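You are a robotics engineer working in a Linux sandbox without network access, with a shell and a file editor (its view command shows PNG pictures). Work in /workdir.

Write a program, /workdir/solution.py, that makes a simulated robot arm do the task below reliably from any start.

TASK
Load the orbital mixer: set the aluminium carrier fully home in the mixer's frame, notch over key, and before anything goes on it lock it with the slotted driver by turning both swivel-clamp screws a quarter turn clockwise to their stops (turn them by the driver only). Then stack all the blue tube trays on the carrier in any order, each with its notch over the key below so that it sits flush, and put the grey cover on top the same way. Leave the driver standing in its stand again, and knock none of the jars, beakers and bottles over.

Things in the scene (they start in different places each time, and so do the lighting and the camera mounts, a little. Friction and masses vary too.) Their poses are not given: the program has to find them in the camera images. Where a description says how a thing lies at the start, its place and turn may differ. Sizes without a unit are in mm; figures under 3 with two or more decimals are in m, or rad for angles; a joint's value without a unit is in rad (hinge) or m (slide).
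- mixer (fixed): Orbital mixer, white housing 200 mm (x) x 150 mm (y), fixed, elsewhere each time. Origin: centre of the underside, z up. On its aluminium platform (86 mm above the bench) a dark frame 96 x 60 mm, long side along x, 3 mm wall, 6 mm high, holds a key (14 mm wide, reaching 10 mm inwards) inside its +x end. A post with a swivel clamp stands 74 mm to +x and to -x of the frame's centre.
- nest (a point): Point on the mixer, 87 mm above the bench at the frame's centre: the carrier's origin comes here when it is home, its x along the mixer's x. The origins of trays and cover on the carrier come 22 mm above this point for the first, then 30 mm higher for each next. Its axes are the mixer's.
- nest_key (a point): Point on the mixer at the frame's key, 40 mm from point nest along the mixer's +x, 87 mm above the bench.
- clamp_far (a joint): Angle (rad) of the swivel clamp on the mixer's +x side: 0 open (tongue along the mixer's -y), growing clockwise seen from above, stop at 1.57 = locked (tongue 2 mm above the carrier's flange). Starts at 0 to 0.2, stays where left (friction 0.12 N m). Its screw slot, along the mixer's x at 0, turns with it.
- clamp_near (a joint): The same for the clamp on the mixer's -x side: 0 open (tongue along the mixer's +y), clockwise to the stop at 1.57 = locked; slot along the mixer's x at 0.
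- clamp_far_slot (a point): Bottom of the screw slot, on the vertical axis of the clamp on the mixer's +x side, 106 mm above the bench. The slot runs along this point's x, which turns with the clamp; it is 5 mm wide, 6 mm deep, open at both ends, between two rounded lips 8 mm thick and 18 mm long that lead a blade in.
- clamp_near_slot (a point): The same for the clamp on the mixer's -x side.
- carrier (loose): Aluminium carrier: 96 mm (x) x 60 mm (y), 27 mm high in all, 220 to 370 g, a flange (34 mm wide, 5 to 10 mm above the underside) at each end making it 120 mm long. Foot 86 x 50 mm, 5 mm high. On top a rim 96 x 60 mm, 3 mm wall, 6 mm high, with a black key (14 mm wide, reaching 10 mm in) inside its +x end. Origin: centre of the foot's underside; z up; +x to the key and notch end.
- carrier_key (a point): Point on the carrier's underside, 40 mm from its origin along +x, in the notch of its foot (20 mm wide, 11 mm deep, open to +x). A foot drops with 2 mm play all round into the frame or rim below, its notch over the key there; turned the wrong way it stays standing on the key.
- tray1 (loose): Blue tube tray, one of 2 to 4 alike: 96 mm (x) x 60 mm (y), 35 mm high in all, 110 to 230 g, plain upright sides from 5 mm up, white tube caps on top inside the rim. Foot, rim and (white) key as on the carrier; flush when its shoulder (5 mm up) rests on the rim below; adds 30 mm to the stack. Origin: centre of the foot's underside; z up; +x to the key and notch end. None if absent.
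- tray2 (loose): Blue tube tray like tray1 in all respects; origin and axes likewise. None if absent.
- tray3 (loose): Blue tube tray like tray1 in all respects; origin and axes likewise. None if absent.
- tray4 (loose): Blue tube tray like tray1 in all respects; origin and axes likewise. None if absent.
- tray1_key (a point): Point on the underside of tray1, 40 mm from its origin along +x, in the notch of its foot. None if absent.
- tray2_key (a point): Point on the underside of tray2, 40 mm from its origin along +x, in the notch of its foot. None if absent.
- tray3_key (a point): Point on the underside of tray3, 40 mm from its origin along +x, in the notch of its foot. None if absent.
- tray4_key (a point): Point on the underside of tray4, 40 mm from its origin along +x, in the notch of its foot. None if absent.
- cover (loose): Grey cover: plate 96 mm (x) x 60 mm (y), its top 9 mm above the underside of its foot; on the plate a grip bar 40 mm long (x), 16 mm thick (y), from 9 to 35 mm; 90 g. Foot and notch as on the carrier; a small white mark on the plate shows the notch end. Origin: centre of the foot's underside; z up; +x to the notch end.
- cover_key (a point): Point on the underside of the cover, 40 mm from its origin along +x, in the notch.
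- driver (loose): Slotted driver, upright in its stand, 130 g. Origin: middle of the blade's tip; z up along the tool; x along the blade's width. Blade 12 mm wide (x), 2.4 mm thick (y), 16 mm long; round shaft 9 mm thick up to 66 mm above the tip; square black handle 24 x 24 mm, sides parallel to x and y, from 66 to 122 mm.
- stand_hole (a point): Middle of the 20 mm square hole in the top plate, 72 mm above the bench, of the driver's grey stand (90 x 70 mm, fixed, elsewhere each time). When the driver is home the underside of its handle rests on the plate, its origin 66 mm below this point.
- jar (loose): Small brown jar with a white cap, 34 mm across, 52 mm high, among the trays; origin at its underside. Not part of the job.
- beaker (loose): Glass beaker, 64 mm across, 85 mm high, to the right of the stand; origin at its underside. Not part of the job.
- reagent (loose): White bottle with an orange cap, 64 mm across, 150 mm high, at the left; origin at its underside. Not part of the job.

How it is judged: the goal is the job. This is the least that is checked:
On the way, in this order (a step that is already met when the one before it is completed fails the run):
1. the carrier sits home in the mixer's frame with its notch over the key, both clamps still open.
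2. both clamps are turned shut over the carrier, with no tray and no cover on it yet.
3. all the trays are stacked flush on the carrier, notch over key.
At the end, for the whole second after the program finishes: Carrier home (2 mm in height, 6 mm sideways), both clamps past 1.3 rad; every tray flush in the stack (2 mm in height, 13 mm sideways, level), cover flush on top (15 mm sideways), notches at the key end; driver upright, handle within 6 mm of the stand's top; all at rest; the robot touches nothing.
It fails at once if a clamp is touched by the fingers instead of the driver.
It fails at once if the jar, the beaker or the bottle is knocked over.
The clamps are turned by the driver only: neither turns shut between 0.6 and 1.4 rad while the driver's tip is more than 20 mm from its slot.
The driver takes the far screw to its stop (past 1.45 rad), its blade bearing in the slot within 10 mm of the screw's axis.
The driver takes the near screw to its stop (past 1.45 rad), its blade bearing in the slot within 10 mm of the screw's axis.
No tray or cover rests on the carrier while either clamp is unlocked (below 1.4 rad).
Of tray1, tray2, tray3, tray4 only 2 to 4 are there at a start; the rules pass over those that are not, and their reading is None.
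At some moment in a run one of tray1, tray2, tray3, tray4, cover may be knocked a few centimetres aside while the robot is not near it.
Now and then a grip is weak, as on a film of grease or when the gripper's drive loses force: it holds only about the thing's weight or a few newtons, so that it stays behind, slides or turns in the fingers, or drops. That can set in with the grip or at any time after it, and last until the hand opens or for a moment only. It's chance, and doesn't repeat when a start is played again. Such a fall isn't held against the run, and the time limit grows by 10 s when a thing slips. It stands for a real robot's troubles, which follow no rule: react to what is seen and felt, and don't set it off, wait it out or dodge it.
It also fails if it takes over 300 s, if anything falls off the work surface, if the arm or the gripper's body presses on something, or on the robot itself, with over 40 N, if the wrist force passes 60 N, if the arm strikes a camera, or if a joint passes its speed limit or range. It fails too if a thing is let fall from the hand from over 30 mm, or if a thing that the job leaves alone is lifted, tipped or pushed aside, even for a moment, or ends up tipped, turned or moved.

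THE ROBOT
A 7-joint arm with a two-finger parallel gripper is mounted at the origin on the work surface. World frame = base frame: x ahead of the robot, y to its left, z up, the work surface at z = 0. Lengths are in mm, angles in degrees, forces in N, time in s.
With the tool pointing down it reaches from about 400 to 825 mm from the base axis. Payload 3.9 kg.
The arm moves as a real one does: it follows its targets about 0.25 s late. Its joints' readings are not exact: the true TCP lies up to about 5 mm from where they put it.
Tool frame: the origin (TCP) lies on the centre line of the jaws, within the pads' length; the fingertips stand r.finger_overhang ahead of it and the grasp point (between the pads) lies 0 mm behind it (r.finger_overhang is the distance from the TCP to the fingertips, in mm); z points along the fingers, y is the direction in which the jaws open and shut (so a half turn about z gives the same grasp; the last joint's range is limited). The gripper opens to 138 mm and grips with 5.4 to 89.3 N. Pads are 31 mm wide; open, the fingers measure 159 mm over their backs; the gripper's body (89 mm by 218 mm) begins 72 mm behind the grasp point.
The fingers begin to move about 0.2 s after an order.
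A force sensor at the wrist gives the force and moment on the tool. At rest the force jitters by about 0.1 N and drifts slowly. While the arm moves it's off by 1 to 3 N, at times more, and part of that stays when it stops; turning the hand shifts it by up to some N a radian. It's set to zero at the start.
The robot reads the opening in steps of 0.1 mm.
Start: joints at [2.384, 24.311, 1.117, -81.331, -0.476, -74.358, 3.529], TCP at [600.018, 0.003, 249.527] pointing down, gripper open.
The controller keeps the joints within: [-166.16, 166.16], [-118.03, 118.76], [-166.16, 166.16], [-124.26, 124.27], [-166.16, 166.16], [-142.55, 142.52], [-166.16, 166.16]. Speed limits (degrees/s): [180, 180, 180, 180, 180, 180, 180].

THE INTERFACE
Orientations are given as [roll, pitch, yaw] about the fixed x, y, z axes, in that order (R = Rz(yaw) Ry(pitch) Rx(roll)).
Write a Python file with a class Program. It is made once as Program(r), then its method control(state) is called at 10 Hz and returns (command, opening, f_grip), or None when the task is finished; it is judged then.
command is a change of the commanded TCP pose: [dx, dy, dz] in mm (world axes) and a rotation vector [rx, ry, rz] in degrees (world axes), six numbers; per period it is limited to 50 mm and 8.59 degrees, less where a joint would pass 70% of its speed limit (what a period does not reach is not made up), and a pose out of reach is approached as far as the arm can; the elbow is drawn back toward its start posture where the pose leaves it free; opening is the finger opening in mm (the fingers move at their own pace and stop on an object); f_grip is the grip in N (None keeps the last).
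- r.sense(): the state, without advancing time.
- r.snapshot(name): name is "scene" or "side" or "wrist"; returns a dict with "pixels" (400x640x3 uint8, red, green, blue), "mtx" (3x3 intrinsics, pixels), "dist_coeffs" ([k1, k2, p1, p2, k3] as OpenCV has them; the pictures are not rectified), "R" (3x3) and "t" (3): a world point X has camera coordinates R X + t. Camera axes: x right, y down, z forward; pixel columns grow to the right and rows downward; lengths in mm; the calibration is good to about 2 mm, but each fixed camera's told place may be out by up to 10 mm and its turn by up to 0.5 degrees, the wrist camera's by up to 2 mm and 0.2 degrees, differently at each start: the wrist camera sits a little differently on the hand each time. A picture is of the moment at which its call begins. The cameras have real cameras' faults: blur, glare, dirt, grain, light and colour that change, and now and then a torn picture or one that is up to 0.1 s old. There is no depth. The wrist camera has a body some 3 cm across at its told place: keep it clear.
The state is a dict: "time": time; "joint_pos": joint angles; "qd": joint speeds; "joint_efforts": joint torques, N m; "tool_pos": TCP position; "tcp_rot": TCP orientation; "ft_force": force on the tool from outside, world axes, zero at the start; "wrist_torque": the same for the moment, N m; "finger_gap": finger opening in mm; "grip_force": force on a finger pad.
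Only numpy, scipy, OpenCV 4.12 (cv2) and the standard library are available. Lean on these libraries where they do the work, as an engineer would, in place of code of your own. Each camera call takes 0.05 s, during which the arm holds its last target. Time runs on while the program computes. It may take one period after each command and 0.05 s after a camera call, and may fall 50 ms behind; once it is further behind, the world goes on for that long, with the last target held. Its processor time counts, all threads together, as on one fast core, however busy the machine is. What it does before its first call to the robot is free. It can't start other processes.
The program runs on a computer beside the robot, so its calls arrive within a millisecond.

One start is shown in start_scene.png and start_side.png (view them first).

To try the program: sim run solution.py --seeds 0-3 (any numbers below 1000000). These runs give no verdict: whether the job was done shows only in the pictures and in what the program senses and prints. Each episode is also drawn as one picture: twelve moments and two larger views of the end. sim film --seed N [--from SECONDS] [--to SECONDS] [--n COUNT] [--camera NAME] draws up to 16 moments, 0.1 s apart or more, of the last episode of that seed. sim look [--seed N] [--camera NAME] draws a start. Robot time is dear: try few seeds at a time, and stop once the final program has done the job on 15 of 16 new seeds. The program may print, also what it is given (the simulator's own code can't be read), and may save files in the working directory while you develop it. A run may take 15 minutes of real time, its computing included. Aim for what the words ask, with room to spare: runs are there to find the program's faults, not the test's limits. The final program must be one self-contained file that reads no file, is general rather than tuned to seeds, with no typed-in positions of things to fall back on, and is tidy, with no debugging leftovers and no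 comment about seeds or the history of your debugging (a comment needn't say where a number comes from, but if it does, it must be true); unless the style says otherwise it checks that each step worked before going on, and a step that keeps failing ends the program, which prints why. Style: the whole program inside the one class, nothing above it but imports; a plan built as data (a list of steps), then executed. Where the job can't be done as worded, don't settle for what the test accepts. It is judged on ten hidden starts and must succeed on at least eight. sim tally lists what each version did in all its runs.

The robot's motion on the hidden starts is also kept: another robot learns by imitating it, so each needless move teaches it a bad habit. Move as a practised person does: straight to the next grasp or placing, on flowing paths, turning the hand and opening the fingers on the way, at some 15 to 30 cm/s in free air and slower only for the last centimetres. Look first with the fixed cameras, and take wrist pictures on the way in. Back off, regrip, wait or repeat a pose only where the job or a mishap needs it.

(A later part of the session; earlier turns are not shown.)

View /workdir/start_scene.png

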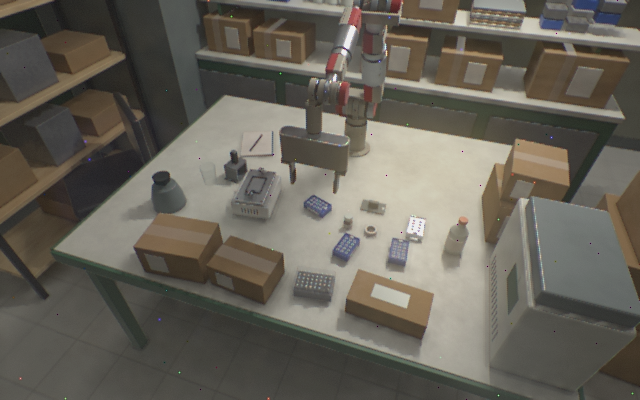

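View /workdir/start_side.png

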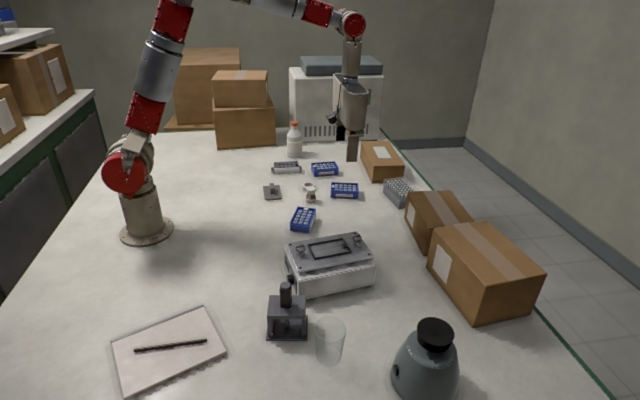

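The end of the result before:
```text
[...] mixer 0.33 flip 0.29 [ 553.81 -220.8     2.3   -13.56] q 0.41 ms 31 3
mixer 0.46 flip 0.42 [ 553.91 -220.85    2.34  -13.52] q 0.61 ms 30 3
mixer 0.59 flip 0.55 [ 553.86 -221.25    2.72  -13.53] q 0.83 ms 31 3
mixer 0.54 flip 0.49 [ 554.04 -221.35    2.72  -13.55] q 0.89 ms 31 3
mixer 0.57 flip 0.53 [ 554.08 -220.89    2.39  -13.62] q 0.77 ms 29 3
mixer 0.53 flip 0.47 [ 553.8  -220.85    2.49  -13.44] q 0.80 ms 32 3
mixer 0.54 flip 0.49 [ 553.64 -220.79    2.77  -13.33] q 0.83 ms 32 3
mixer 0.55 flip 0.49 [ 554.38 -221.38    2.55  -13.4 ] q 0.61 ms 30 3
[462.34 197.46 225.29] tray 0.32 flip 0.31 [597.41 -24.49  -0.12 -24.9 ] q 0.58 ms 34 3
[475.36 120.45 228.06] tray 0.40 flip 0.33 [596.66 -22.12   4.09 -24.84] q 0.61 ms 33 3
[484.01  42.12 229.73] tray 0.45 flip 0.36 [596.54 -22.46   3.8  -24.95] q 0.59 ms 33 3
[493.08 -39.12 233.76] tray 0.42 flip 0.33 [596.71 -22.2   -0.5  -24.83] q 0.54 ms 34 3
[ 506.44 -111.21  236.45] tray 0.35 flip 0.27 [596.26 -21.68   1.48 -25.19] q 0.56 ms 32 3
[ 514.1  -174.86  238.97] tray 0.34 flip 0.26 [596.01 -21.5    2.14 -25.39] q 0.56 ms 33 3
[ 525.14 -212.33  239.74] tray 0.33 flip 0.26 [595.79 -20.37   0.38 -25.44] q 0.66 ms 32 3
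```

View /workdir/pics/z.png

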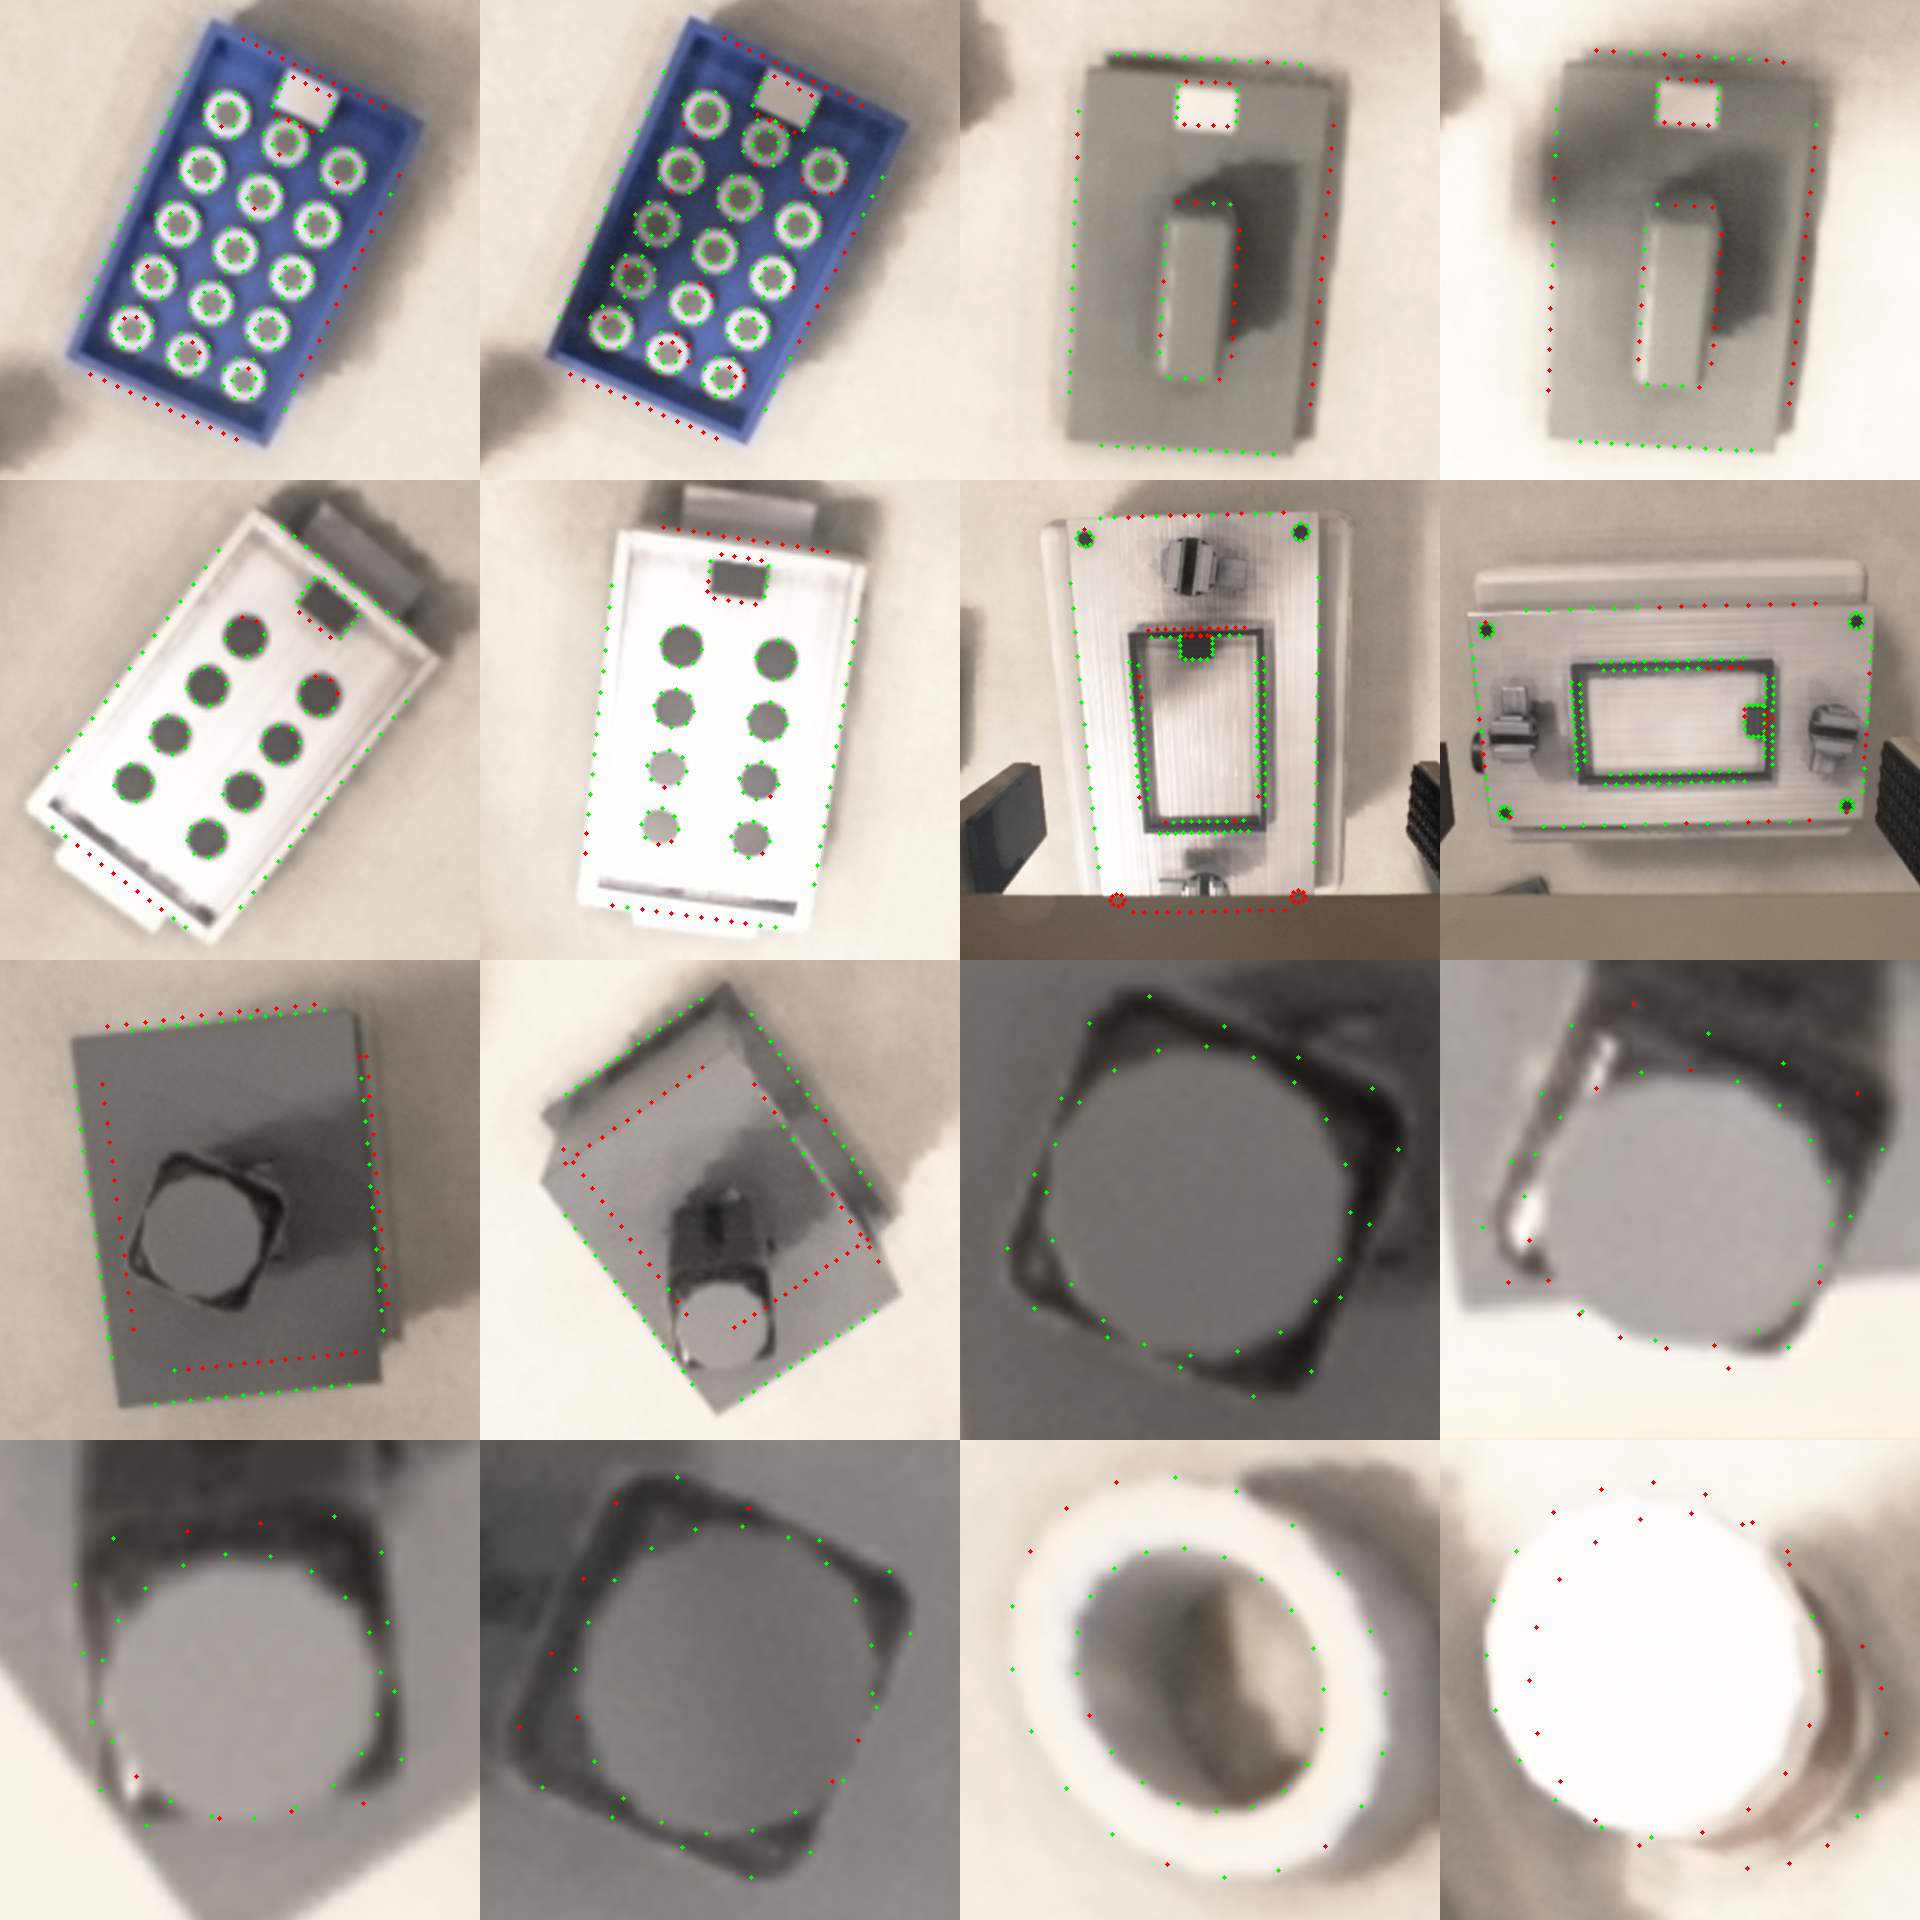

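```bash
cd /workdir; cat > dev/t2.py <<'E'
import sys; sys.path.insert(0,'dev')
from t1 import *
from scipy.optimize import least_squares
def calib(name,make,x0,groups,fixz=None):
    x=np.r_[x0,np.concatenate([g[0] for g in groups])].astype(float); n=len(x0); xi=x.copy()
    for reach in (4,3,3,2,2,2):
        p.models['m']=p.edge_points(make(x[:n])); obs=[]
        for gi,(g,views) in enumerate(groups):
            for v in views:
                T=p.pose(*x[n+4*gi:n+4*gi+4]); p.fit(v,'m',T,[1e-3]*6,(reach,)); px,ac,f,us,_=p.dbg
                obs.append((gi,v,px+ac*f[:,None],ac,us,len(px)))
        def F(x):
            m=p.edge_points(make(x[:n])); r=[]
            for gi,v,tg,ac,us,k in obs:
                if len(m)!=k: return np.full(F.n,9.)
                pts,_=p.silhouette(m,p.pose(*x[n+4*gi:n+4*gi+4]),v['eye']); r.append(((p.project(v,pts)-tg)*ac).sum(1)[us])
            r=np.r_[np.concatenate(r),(x-xi)*.1]; F.n=len(r); return r
        r=least_squares(F,x,loss='cauchy',f_scale=.4,diff_step=None); x=r.x
    print(name,x[:n],x[n:],'inl',np.mean(abs(r.fun)<.5).round(2))
W=[V(q) for q in P]
calib('tray',lambda a:[("box",0,0,a[0],a[1],35,5,-1),("box",a[2],0,a[3],a[4],a[5],a[5],1)]+[("disc",a[6]*i+a[7],a[8]*j,d,d,a[11],a[11],s) for i in range(-2,3) for j in(-1,0,1) for d,s in((a[9],1),(a[10],-1))],
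 [96,60,40,10,14,35,15.5,-4,16.8,12,6.2,30],[([597.5,-23,2,-25.2],[W[i] for i in (0,1,6,7,9,14)])])
calib('carrier',lambda a:[("box",0,0,96,60,27,5,0),("box",a[0],0,a[1],a[2],a[3],21,-1)]+[("disc",a[4]*i+a[5],a[6]*j,a[7],a[7],21,21,-1) for i in range(4) for j in(-1,1)],
 [40,10,14,26,16,-28,12,10],[([450,384,2,-38],[W[4],W[5]])])
calib('cover',lambda a:[("box",0,0,96,60,9,5,0),("box",a[0],0,a[1],a[2],9.3,9.3,1),("box",0,0,a[3],a[4],35,35,0)],
 [38,10,14,38,14],[([425,38,2,-3],[W[2],W[3],W[13],W[6]])])
calib('mixer',lambda a:[("disc",a[0]*i,a[1]*j,a[2],a[2],a[3],a[3],-1) for i in(-1,1) for j in(-1,1)]+[("box",0,0,a[4],a[5],86,82,0),("box",0,0,a[6],a[7],a[8],86,-1),("hole",0,0,a[9],a[10],a[8],86,1)],
 [88,47,6.9,87,192,110,96,60,92,90,54],[([553.9,-221,2.5,-13.55],W[6:16])])
calib('driver',lambda a:[("box",0,0,a[0],a[0],a[1],a[1],-1),("disc",0,0,a[2],a[2],122,122,1)],[23,119,21],[([387,-366.5,7,-22],[W[i] for i in(12,15,16,17,18)])])
calib('stand',lambda a:[("box",0,0,a[0],a[1],72,68,-1)],[80,60],[([388,-369,2,5.6],[W[i] for i in(12,15,16,17,18)])])
calib('roll',lambda a:[("disc",0,0,a[0],a[0],a[2],a[2],1),("disc",0,0,a[1],a[1],a[2],a[2],-1)],[47,31,20],[([554.8,238,2,0],[W[i] for i in(0,2,4)])])
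# fingers
def fing(gap,a=(0,0,0)): return [("box",0,s*(gap/2+5.5),31,11,90,-11,-1) for s in(-1,1)]
def tool(st): return p.pose(*st['tool_pos'],*st['tcp_rot'][::-1])@p.pose(roll=180)
for q,v in zip(P,W):
    p.models['f']=p.edge_points(fing(q[2]['finger_gap'])); T0=tool(q[2])
    T,s=p.fit(v,'f',T0,[2,2,2,.01,.01,.01]); print(p.coords(np.linalg.inv(T0)@T)[:3],round(s,2),end=' | ')
print()
A=[]
for i in range(16):
    s=pickle.load(open(f'data/s{i}.pkl','rb')); st=s['state']; p.models['f']=p.edge_points(fing(st['finger_gap'])); T0=tool(st)
    for c in s['wrist'][1:]:
        v=p.view(c); v['clear'][312:]=0
        T,q=p.fit(v,'f',T0,[2,2,2,.01,.01,.01],(7,4,2)); A.append(p.coords(np.linalg.inv(T0)@T)[:3]); print(A[-1],round(q,2),end=' ')
    print()
print(np.mean(A,0))
E
OMP_NUM_THREADS=1 python3 dev/t2.py
```

```text
tray [96.  60.  40.  10.  14.  35.  15.5 -4.  16.8 12.   6.2 30. ] [597.5 -23.    2.  -25.2] inl 0.5
carrier [ 40.35   8.01  13.54  24.48  15.92 -26.04  11.98  10.1 ] [449.37 384.86   4.26 -38.36] inl 0.79
cover [36.62 10.39 14.49 35.69 13.37] [426.03  38.64   0.61  -4.77] inl 0.53
mixer [ 88.   47.    6.9  87.  192.  110.   96.   60.   92.   90.   54. ] [ 553.9  -221.      2.5   -13.55] inl 0.62
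driver [ 23.06 116.46  20.14] [ 388.2  -367.08   10.6   -22.47] inl 0.66
stand [79.99 60.  ] [ 388.26 -368.68    1.89    5.61] inl 0.78
roll [46.85 31.83 18.73] [555.4  241.01   0.72  -0.01] inl 0.86
[-0.77 -0.5   3.83] 0.4 | [-0.88 -0.57  4.08] 0.38 | [-0.82 -0.49  3.98] 0.4 | [-0.88 -0.52  4.53] 0.42 | [-0.7  -0.57  3.74] 0.4 | [-0.37 -0.6   3.97] 0.38 | [-0.73 -0.55  3.78] 0.4 | [-0.81 -0.51  3.84] 0.4 | [-0.8  -0.52  3.84] 0.4 | [-0.86 -0.51  3.94] 0.38 | [-0.82 -0.49  3.69] 0.38 | [-0.72 -0.54  3.83] 0.4 | [-0.76 -0.51  3.76] 0.4 | [-0.73 -0.54  3.72] 0.35 | [-0.69 -0.57  3.83] 0.4 | [-1.16 -0.52  3.8 ] 0.4 | [-0.96 -0.46  4.07] 0.4 | [-0.73 -0.53  3.81] 0.4 | [-0.66 -0.57  3.76] 0.4 | 
[-0.65 -1.34  3.21] 0.4 [-0.69 -1.31  3.23] 0.4 
[-0.77 -1.21  2.18] 0.45 [-0.79 -1.18  2.22] 0.45 
[-0.31  0.59  2.72] 0.45 [-0.33  0.61  2.75] 0.45 
[ 0.52 -0.76  3.4 ] 0.4 [ 0.49 -0.72  3.4 ] 0.4 
[ 0.84 -0.88  1.11] 0.4 [ 0.81 -0.87  1.16] 0.4 
[ 2.11 -1.34  1.89] 0.45 [ 2.09 -1.31  1.92] 0.45 
[ 0.34 -1.42  4.03] 0.42 [ 0.61 -1.38  4.11] 0.45 
[ 0.27 -0.29  2.94] 0.38 [ 0.25 -0.27  3.01] 0.38 
[ 0.27 -0.23  2.95] 0.42 [ 0.27 -0.21  2.98] 0.4 
[ 0.71 -1.72  3.11] 0.45 [ 0.7  -1.7   3.12] 0.45 
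[-0.63  0.49  1.71] 0.4 [-0.65  0.52  1.77] 0.4 
[-0.9  -1.65  2.03] 0.45 [-0.93 -1.62  2.08] 0.45 
[ 1.12 -0.52  3.69] 0.42 [ 1.13 -0.49  3.77] 0.45 
[ 0.69 -1.97  3.34] 0.4 [ 0.72 -1.98  3.52] 0.4 
[-1.22 -1.25  2.92] 0.35 [-1.22 -1.23  2.98] 0.38 
[0.5  1.01 3.87] 0.38 [0.36 1.05 3.94] 0.38 
[ 0.18 -0.77  2.85]
```

```bash
cd /workdir; sed -i 's|count = int(np.clip(np.abs(along).max() / 5, 4, 14))|count = 12 if np.abs(along).max() > 45 else 5|' dev/vis.py; OMP_NUM_THREADS=1 python3 dev/t2.py | head -7
cat > dev/t3.py <<'E'
import sys; sys.path.insert(0,'dev')
from t1 import *
from scipy.ndimage import maximum_filter
p.OUTLINES['tray']=[("box", 0, 0, 96, 60, 35, 5, -1), ("box", 40, 0, 10, 14, 35, 35, 1)]+[("disc", 15.5 * i - 4, 16.8 * j, 12, 12, 30, 30, 1) for i in range(-2, 3) for j in (-1, 0, 1)]
p.OUTLINES['stand']=[("box", 0, 0, 80, 60, 72, 2, -1),("box", 0, 0, 80, 60, 72, 72, 0),("box",0,0,24,24,126,74,-1)]
p.OUTLINES['carrier']=[("box", 0, 0, 96, 60, 27, 5, 0), ("box", 40, 0, 9, 14, 25, 21, -1)]+ [("disc", 16 * i - 26, 12 * j, 10, 10, 21, 21, -1) for i in range(4) for j in (-1, 1)]
p.__init__(None)
xs=np.arange(330,760,3.); ys=np.arange(-520,560,3.); ims=[]
for s in range(16):
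    d=pickle.load(open(f'data/s{s}.pkl','rb')); vs=[]
    for n in('scene','side'):
        c=dict(d[n][0]); c['pixels']=np.median([k['pixels'] for k in d[n]],axis=0); vs.append(p.view(c))
    im=p.sample(vs[0]['rgb'],p.plan_pixels(vs[0],xs,ys,25.)).astype(np.uint8); im=cv2.resize(im,None,fx=1.7,fy=1.7)
    out=[];t=time.process_time()
    for kind,col in (('carrier',(255,0,0)),('cover',(0,255,0)),('mixer',(255,255,0)),('stand',(255,0,255)),('tray',(0,255,255))):
        yaws=np.arange(0,180 if kind=='stand' else 360,10)
        S=[p.scores(v,kind,xs,ys,0,yaws) for v in vs]
        T=S[0]*0
        for a in S: T+=(a+maximum_filter(a,(1,5,5)))/4
        B=T.max(0); o=[]
        for n in range(5 if kind=='tray' else 2):
            i,j=np.unravel_index(B.argmax(),B.shape); k=T[:,i,j].argmax(); o.append('%.2f(%d,%d,%d)'%(B[i,j],xs[i],ys[j],yaws[k]))
            if n==0 or kind=='tray': cv2.circle(im,(int(j*1.7),int(i*1.7)),8-n,col,2)
            B[max(i-18,0):i+19,max(j-18,0):j+19]=-1
        out.append(kind+' '+' '.join(o))
    print(s,' | '.join(out),round(time.process_time()-t,1)); ims.append(im[::-1,::-1])
ims+=[ims[0]*0]*2
cv2.imwrite('pics/z.png',np.vstack([np.hstack(ims[3*k:3*k+3]) for k in range(6)])[...,::-1])
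E
OMP_NUM_THREADS=1 python3 dev/t3.py
```

View /workdir/pics/z.png

```text
tray [96.14 59.52 39.91  9.81 14.67 34.69 15.52 -3.45 16.53 11.6   5.63 31.96] [597.51 -22.82   2.05 -25.18] inl 0.81
carrier [ 40.37   7.94  13.56  24.57  15.91 -26.01  11.99  10.1 ] [449.37 384.88   4.25 -38.4 ] inl 0.79
cover [36.6  10.35 14.5  29.07 13.38] [426.04  38.6    0.61  -4.7 ] inl 0.52
mixer [ 87.88  46.7    6.28  86.22 192.87 109.06  95.69  59.79  91.39  90.22  54.15] [ 553.8  -221.      3.26  -13.5 ] inl 0.78
driver [ 23.06 116.34  20.15] [ 388.17 -367.08   10.55  -22.33] inl 0.65
stand [80.53 60.03] [ 388.12 -368.48    0.79    5.57] inl 0.89
roll [46.85 31.83 18.73] [555.4  241.01   0.72  -0.01] inl 0.86
0 carrier 0.30(585,-34,340) 0.27(432,389,320) | cover 0.48(417,32,0) 0.35(630,134,20) | mixer 0.32(540,-226,350) 0.19(462,32,20) | stand 0.48(378,-370,10) 0.37(603,-7,150) | tray 0.33(579,-25,330) 0.32(477,155,200) 0.32(612,158,20) 0.29(642,314,30) 0.14(456,377,320) 1.1
1 carrier 0.29(471,410,170) 0.27(636,134,0) | cover 0.61(417,176,350) 0.40(579,278,160) | mixer 0.38(501,-244,350) 0.17(588,17,270) | stand 0.39(489,-403,0) 0.33(504,398,170) | tray 0.43(513,-19,210) 0.43(627,137,170) 0.38(582,287,340) 0.18(474,392,350) 0.14(489,-406,180) 1.1
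2 carrier 0.30(468,-37,220) 0.30(429,377,150) | cover 0.33(579,209,100) 0.30(462,-4,220) | mixer 0.25(570,-199,10) 0.17(555,-316,100) | stand 0.36(450,-352,0) 0.33(501,-178,90) | tray 0.30(456,-31,220) 0.27(417,185,290) 0.22(594,338,10) 0.17(441,374,330) 0.15(594,-109,190) 1.0
3 carrier 0.30(492,122,180) 0.29(615,-7,270) | cover 0.40(642,203,30) 0.35(627,-40,180) | mixer 0.43(558,-238,0) 0.20(555,-355,90) | stand 0.36(462,-379,160) 0.29(441,-436,160) | tray 0.35(633,-7,270) 0.34(498,5,350) 0.30(489,122,180) 0.18(531,-265,0) 0.14(465,341,200) 1.0
4 carrier 0.32(456,380,330) 0.31(633,-49,350) | cover 0.46(465,-19,90) 0.36(384,-451,350) | mixer 0.48(570,-298,350) 0.18(555,-367,80) | stand 0.62(390,-445,170) 0.33(579,167,10) | tray 0.46(630,-46,350) 0.36(594,293,180) 0.34(456,137,20) 0.29(606,167,180) 0.16(384,-445,180) 1.0
5 carrier 0.27(543,314,160) 0.26(639,197,190) | cover 0.52(438,176,350) 0.38(663,185,190) | mixer 0.35(567,-169,350) 0.20(633,-55,200) | stand 0.54(396,-427,170) 0.35(411,-19,110) | tray 0.33(675,50,200) 0.33(426,23,290) 0.30(648,182,190) 0.28(555,311,330) 0.19(504,-211,350) 1.1
6 carrier 0.27(435,359,10) 0.25(651,206,10) | cover 0.54(627,-22,10) 0.39(597,359,190) | mixer 0.42(528,-235,0) 0.20(528,-307,90) | stand 0.44(501,-373,0) 0.27(570,362,0) | tray 0.31(498,194,210) 0.29(579,353,190) 0.28(441,-70,320) 0.27(645,200,10) 0.15(495,-385,170) 1.0
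7 carrier 0.38(462,374,340) 0.30(441,-40,310) | cover 0.52(426,116,310) 0.39(606,329,180) | mixer 0.51(600,-196,350) 0.17(585,-271,80) | stand 0.55(405,-382,10) 0.27(495,-10,130) | tray 0.46(468,-25,310) 0.43(630,182,60) 0.42(603,329,180) 0.41(600,8,190) 0.17(465,356,340) 1.0
8 carrier 0.37(615,-31,160) 0.33(588,284,180) | cover 0.39(456,8,0) 0.38(645,-16,250) | mixer 0.31(594,-268,10) 0.17(693,5,340) | stand 0.35(408,-439,0) 0.31(657,2,160) | tray 0.30(678,155,310) 0.30(618,-25,160) 0.30(582,248,180) 0.28(498,146,20) 0.19(621,-184,10) 1.0
9 carrier 0.33(456,386,10) 0.27(432,179,230) | cover 0.52(660,185,300) 0.33(555,275,140) | mixer 0.40(606,-199,10) 0.17(546,173,230) | stand 0.43(432,-412,10) 0.29(501,371,0) | tray 0.35(426,188,230) 0.35(576,302,40) 0.16(534,-247,100) 0.15(450,362,200) 0.15(435,-400,0) 1.0
10 carrier 0.29(432,200,180) 0.26(471,377,20) | cover 0.46(594,194,300) 0.37(438,179,180) | mixer 0.42(534,-217,350) 0.17(522,-289,80) | stand 0.41(399,-367,10) 0.32(681,296,120) | tray 0.33(654,293,300) 0.32(582,-43,210) 0.31(432,185,180) 0.29(435,41,70) 0.14(615,197,300) 1.0
11 carrier 0.28(441,119,320) 0.26(408,305,0) | cover 0.52(429,131,320) 0.35(438,-394,340) | mixer 0.29(561,-199,350) 0.17(534,218,80) | stand 0.58(438,-397,170) 0.29(564,338,0) | tray 0.28(546,338,0) 0.27(627,170,30) 0.17(405,284,170) 0.14(447,119,320) 0.14(633,-151,170) 1.0
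12 carrier 0.28(408,35,350) 0.27(489,308,160) | cover 0.38(396,176,10) 0.34(405,29,350) | mixer 0.37(516,-262,350) 0.19(528,-382,80) | stand 0.38(477,-418,160) 0.26(393,47,90) | tray 0.31(408,38,350) 0.28(657,23,200) 0.26(423,179,10) 0.15(519,-184,170) 0.15(591,-199,270) 1.0
13 carrier 0.36(435,344,330) 0.31(477,167,160) | cover 0.56(585,263,290) 0.40(465,161,340) | mixer 0.49(609,-181,350) 0.20(621,-109,260) | stand 0.44(459,-358,170) 0.29(450,-418,170) | tray 0.42(486,167,340) 0.40(639,-10,20) 0.19(450,320,340) 0.14(486,-361,260) 0.13(675,-130,170) 1.0
14 carrier 0.33(633,293,170) 0.32(420,14,20) | cover 0.37(579,182,350) 0.35(687,44,290) | mixer 0.31(513,-286,10) 0.18(627,-82,200) | stand 0.40(474,-412,0) 0.31(621,173,80) | tray 0.32(426,-19,20) 0.32(666,17,200) 0.31(411,137,0) 0.28(627,260,170) 0.20(534,-208,190) 1.0
15 carrier 0.31(591,26,160) 0.30(414,341,10) | cover 0.45(627,305,320) 0.34(462,176,180) | mixer 0.31(507,-202,350) 0.17(435,44,270) | stand 0.45(405,-391,170) 0.28(453,341,90) | tray 0.37(606,191,60) 0.32(462,179,0) 0.30(585,5,170) 0.16(402,-388,180) 0.15(435,-217,350) 1.0
```

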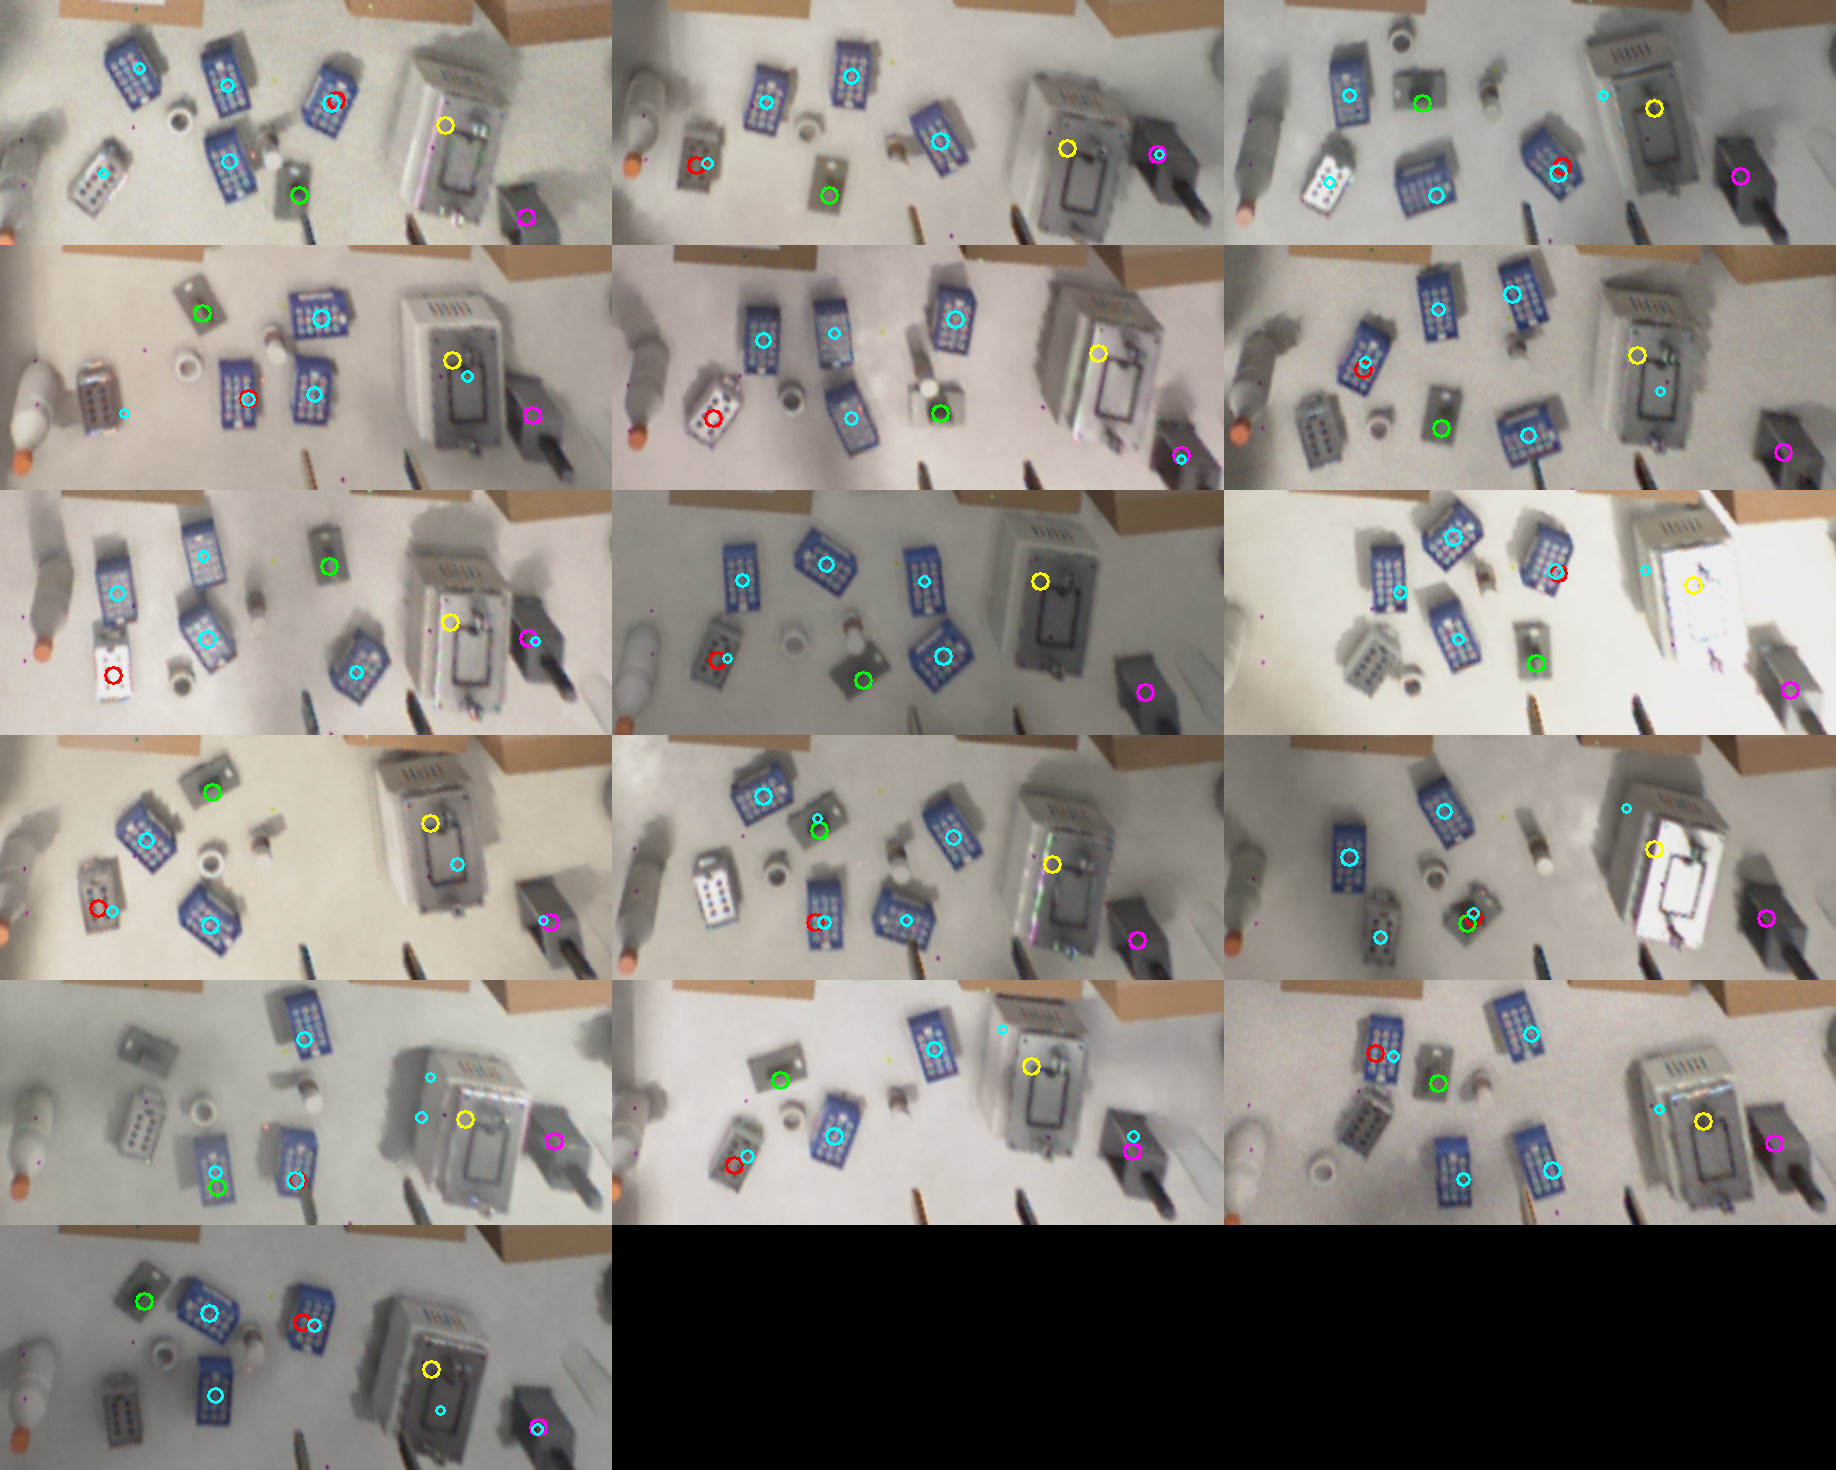

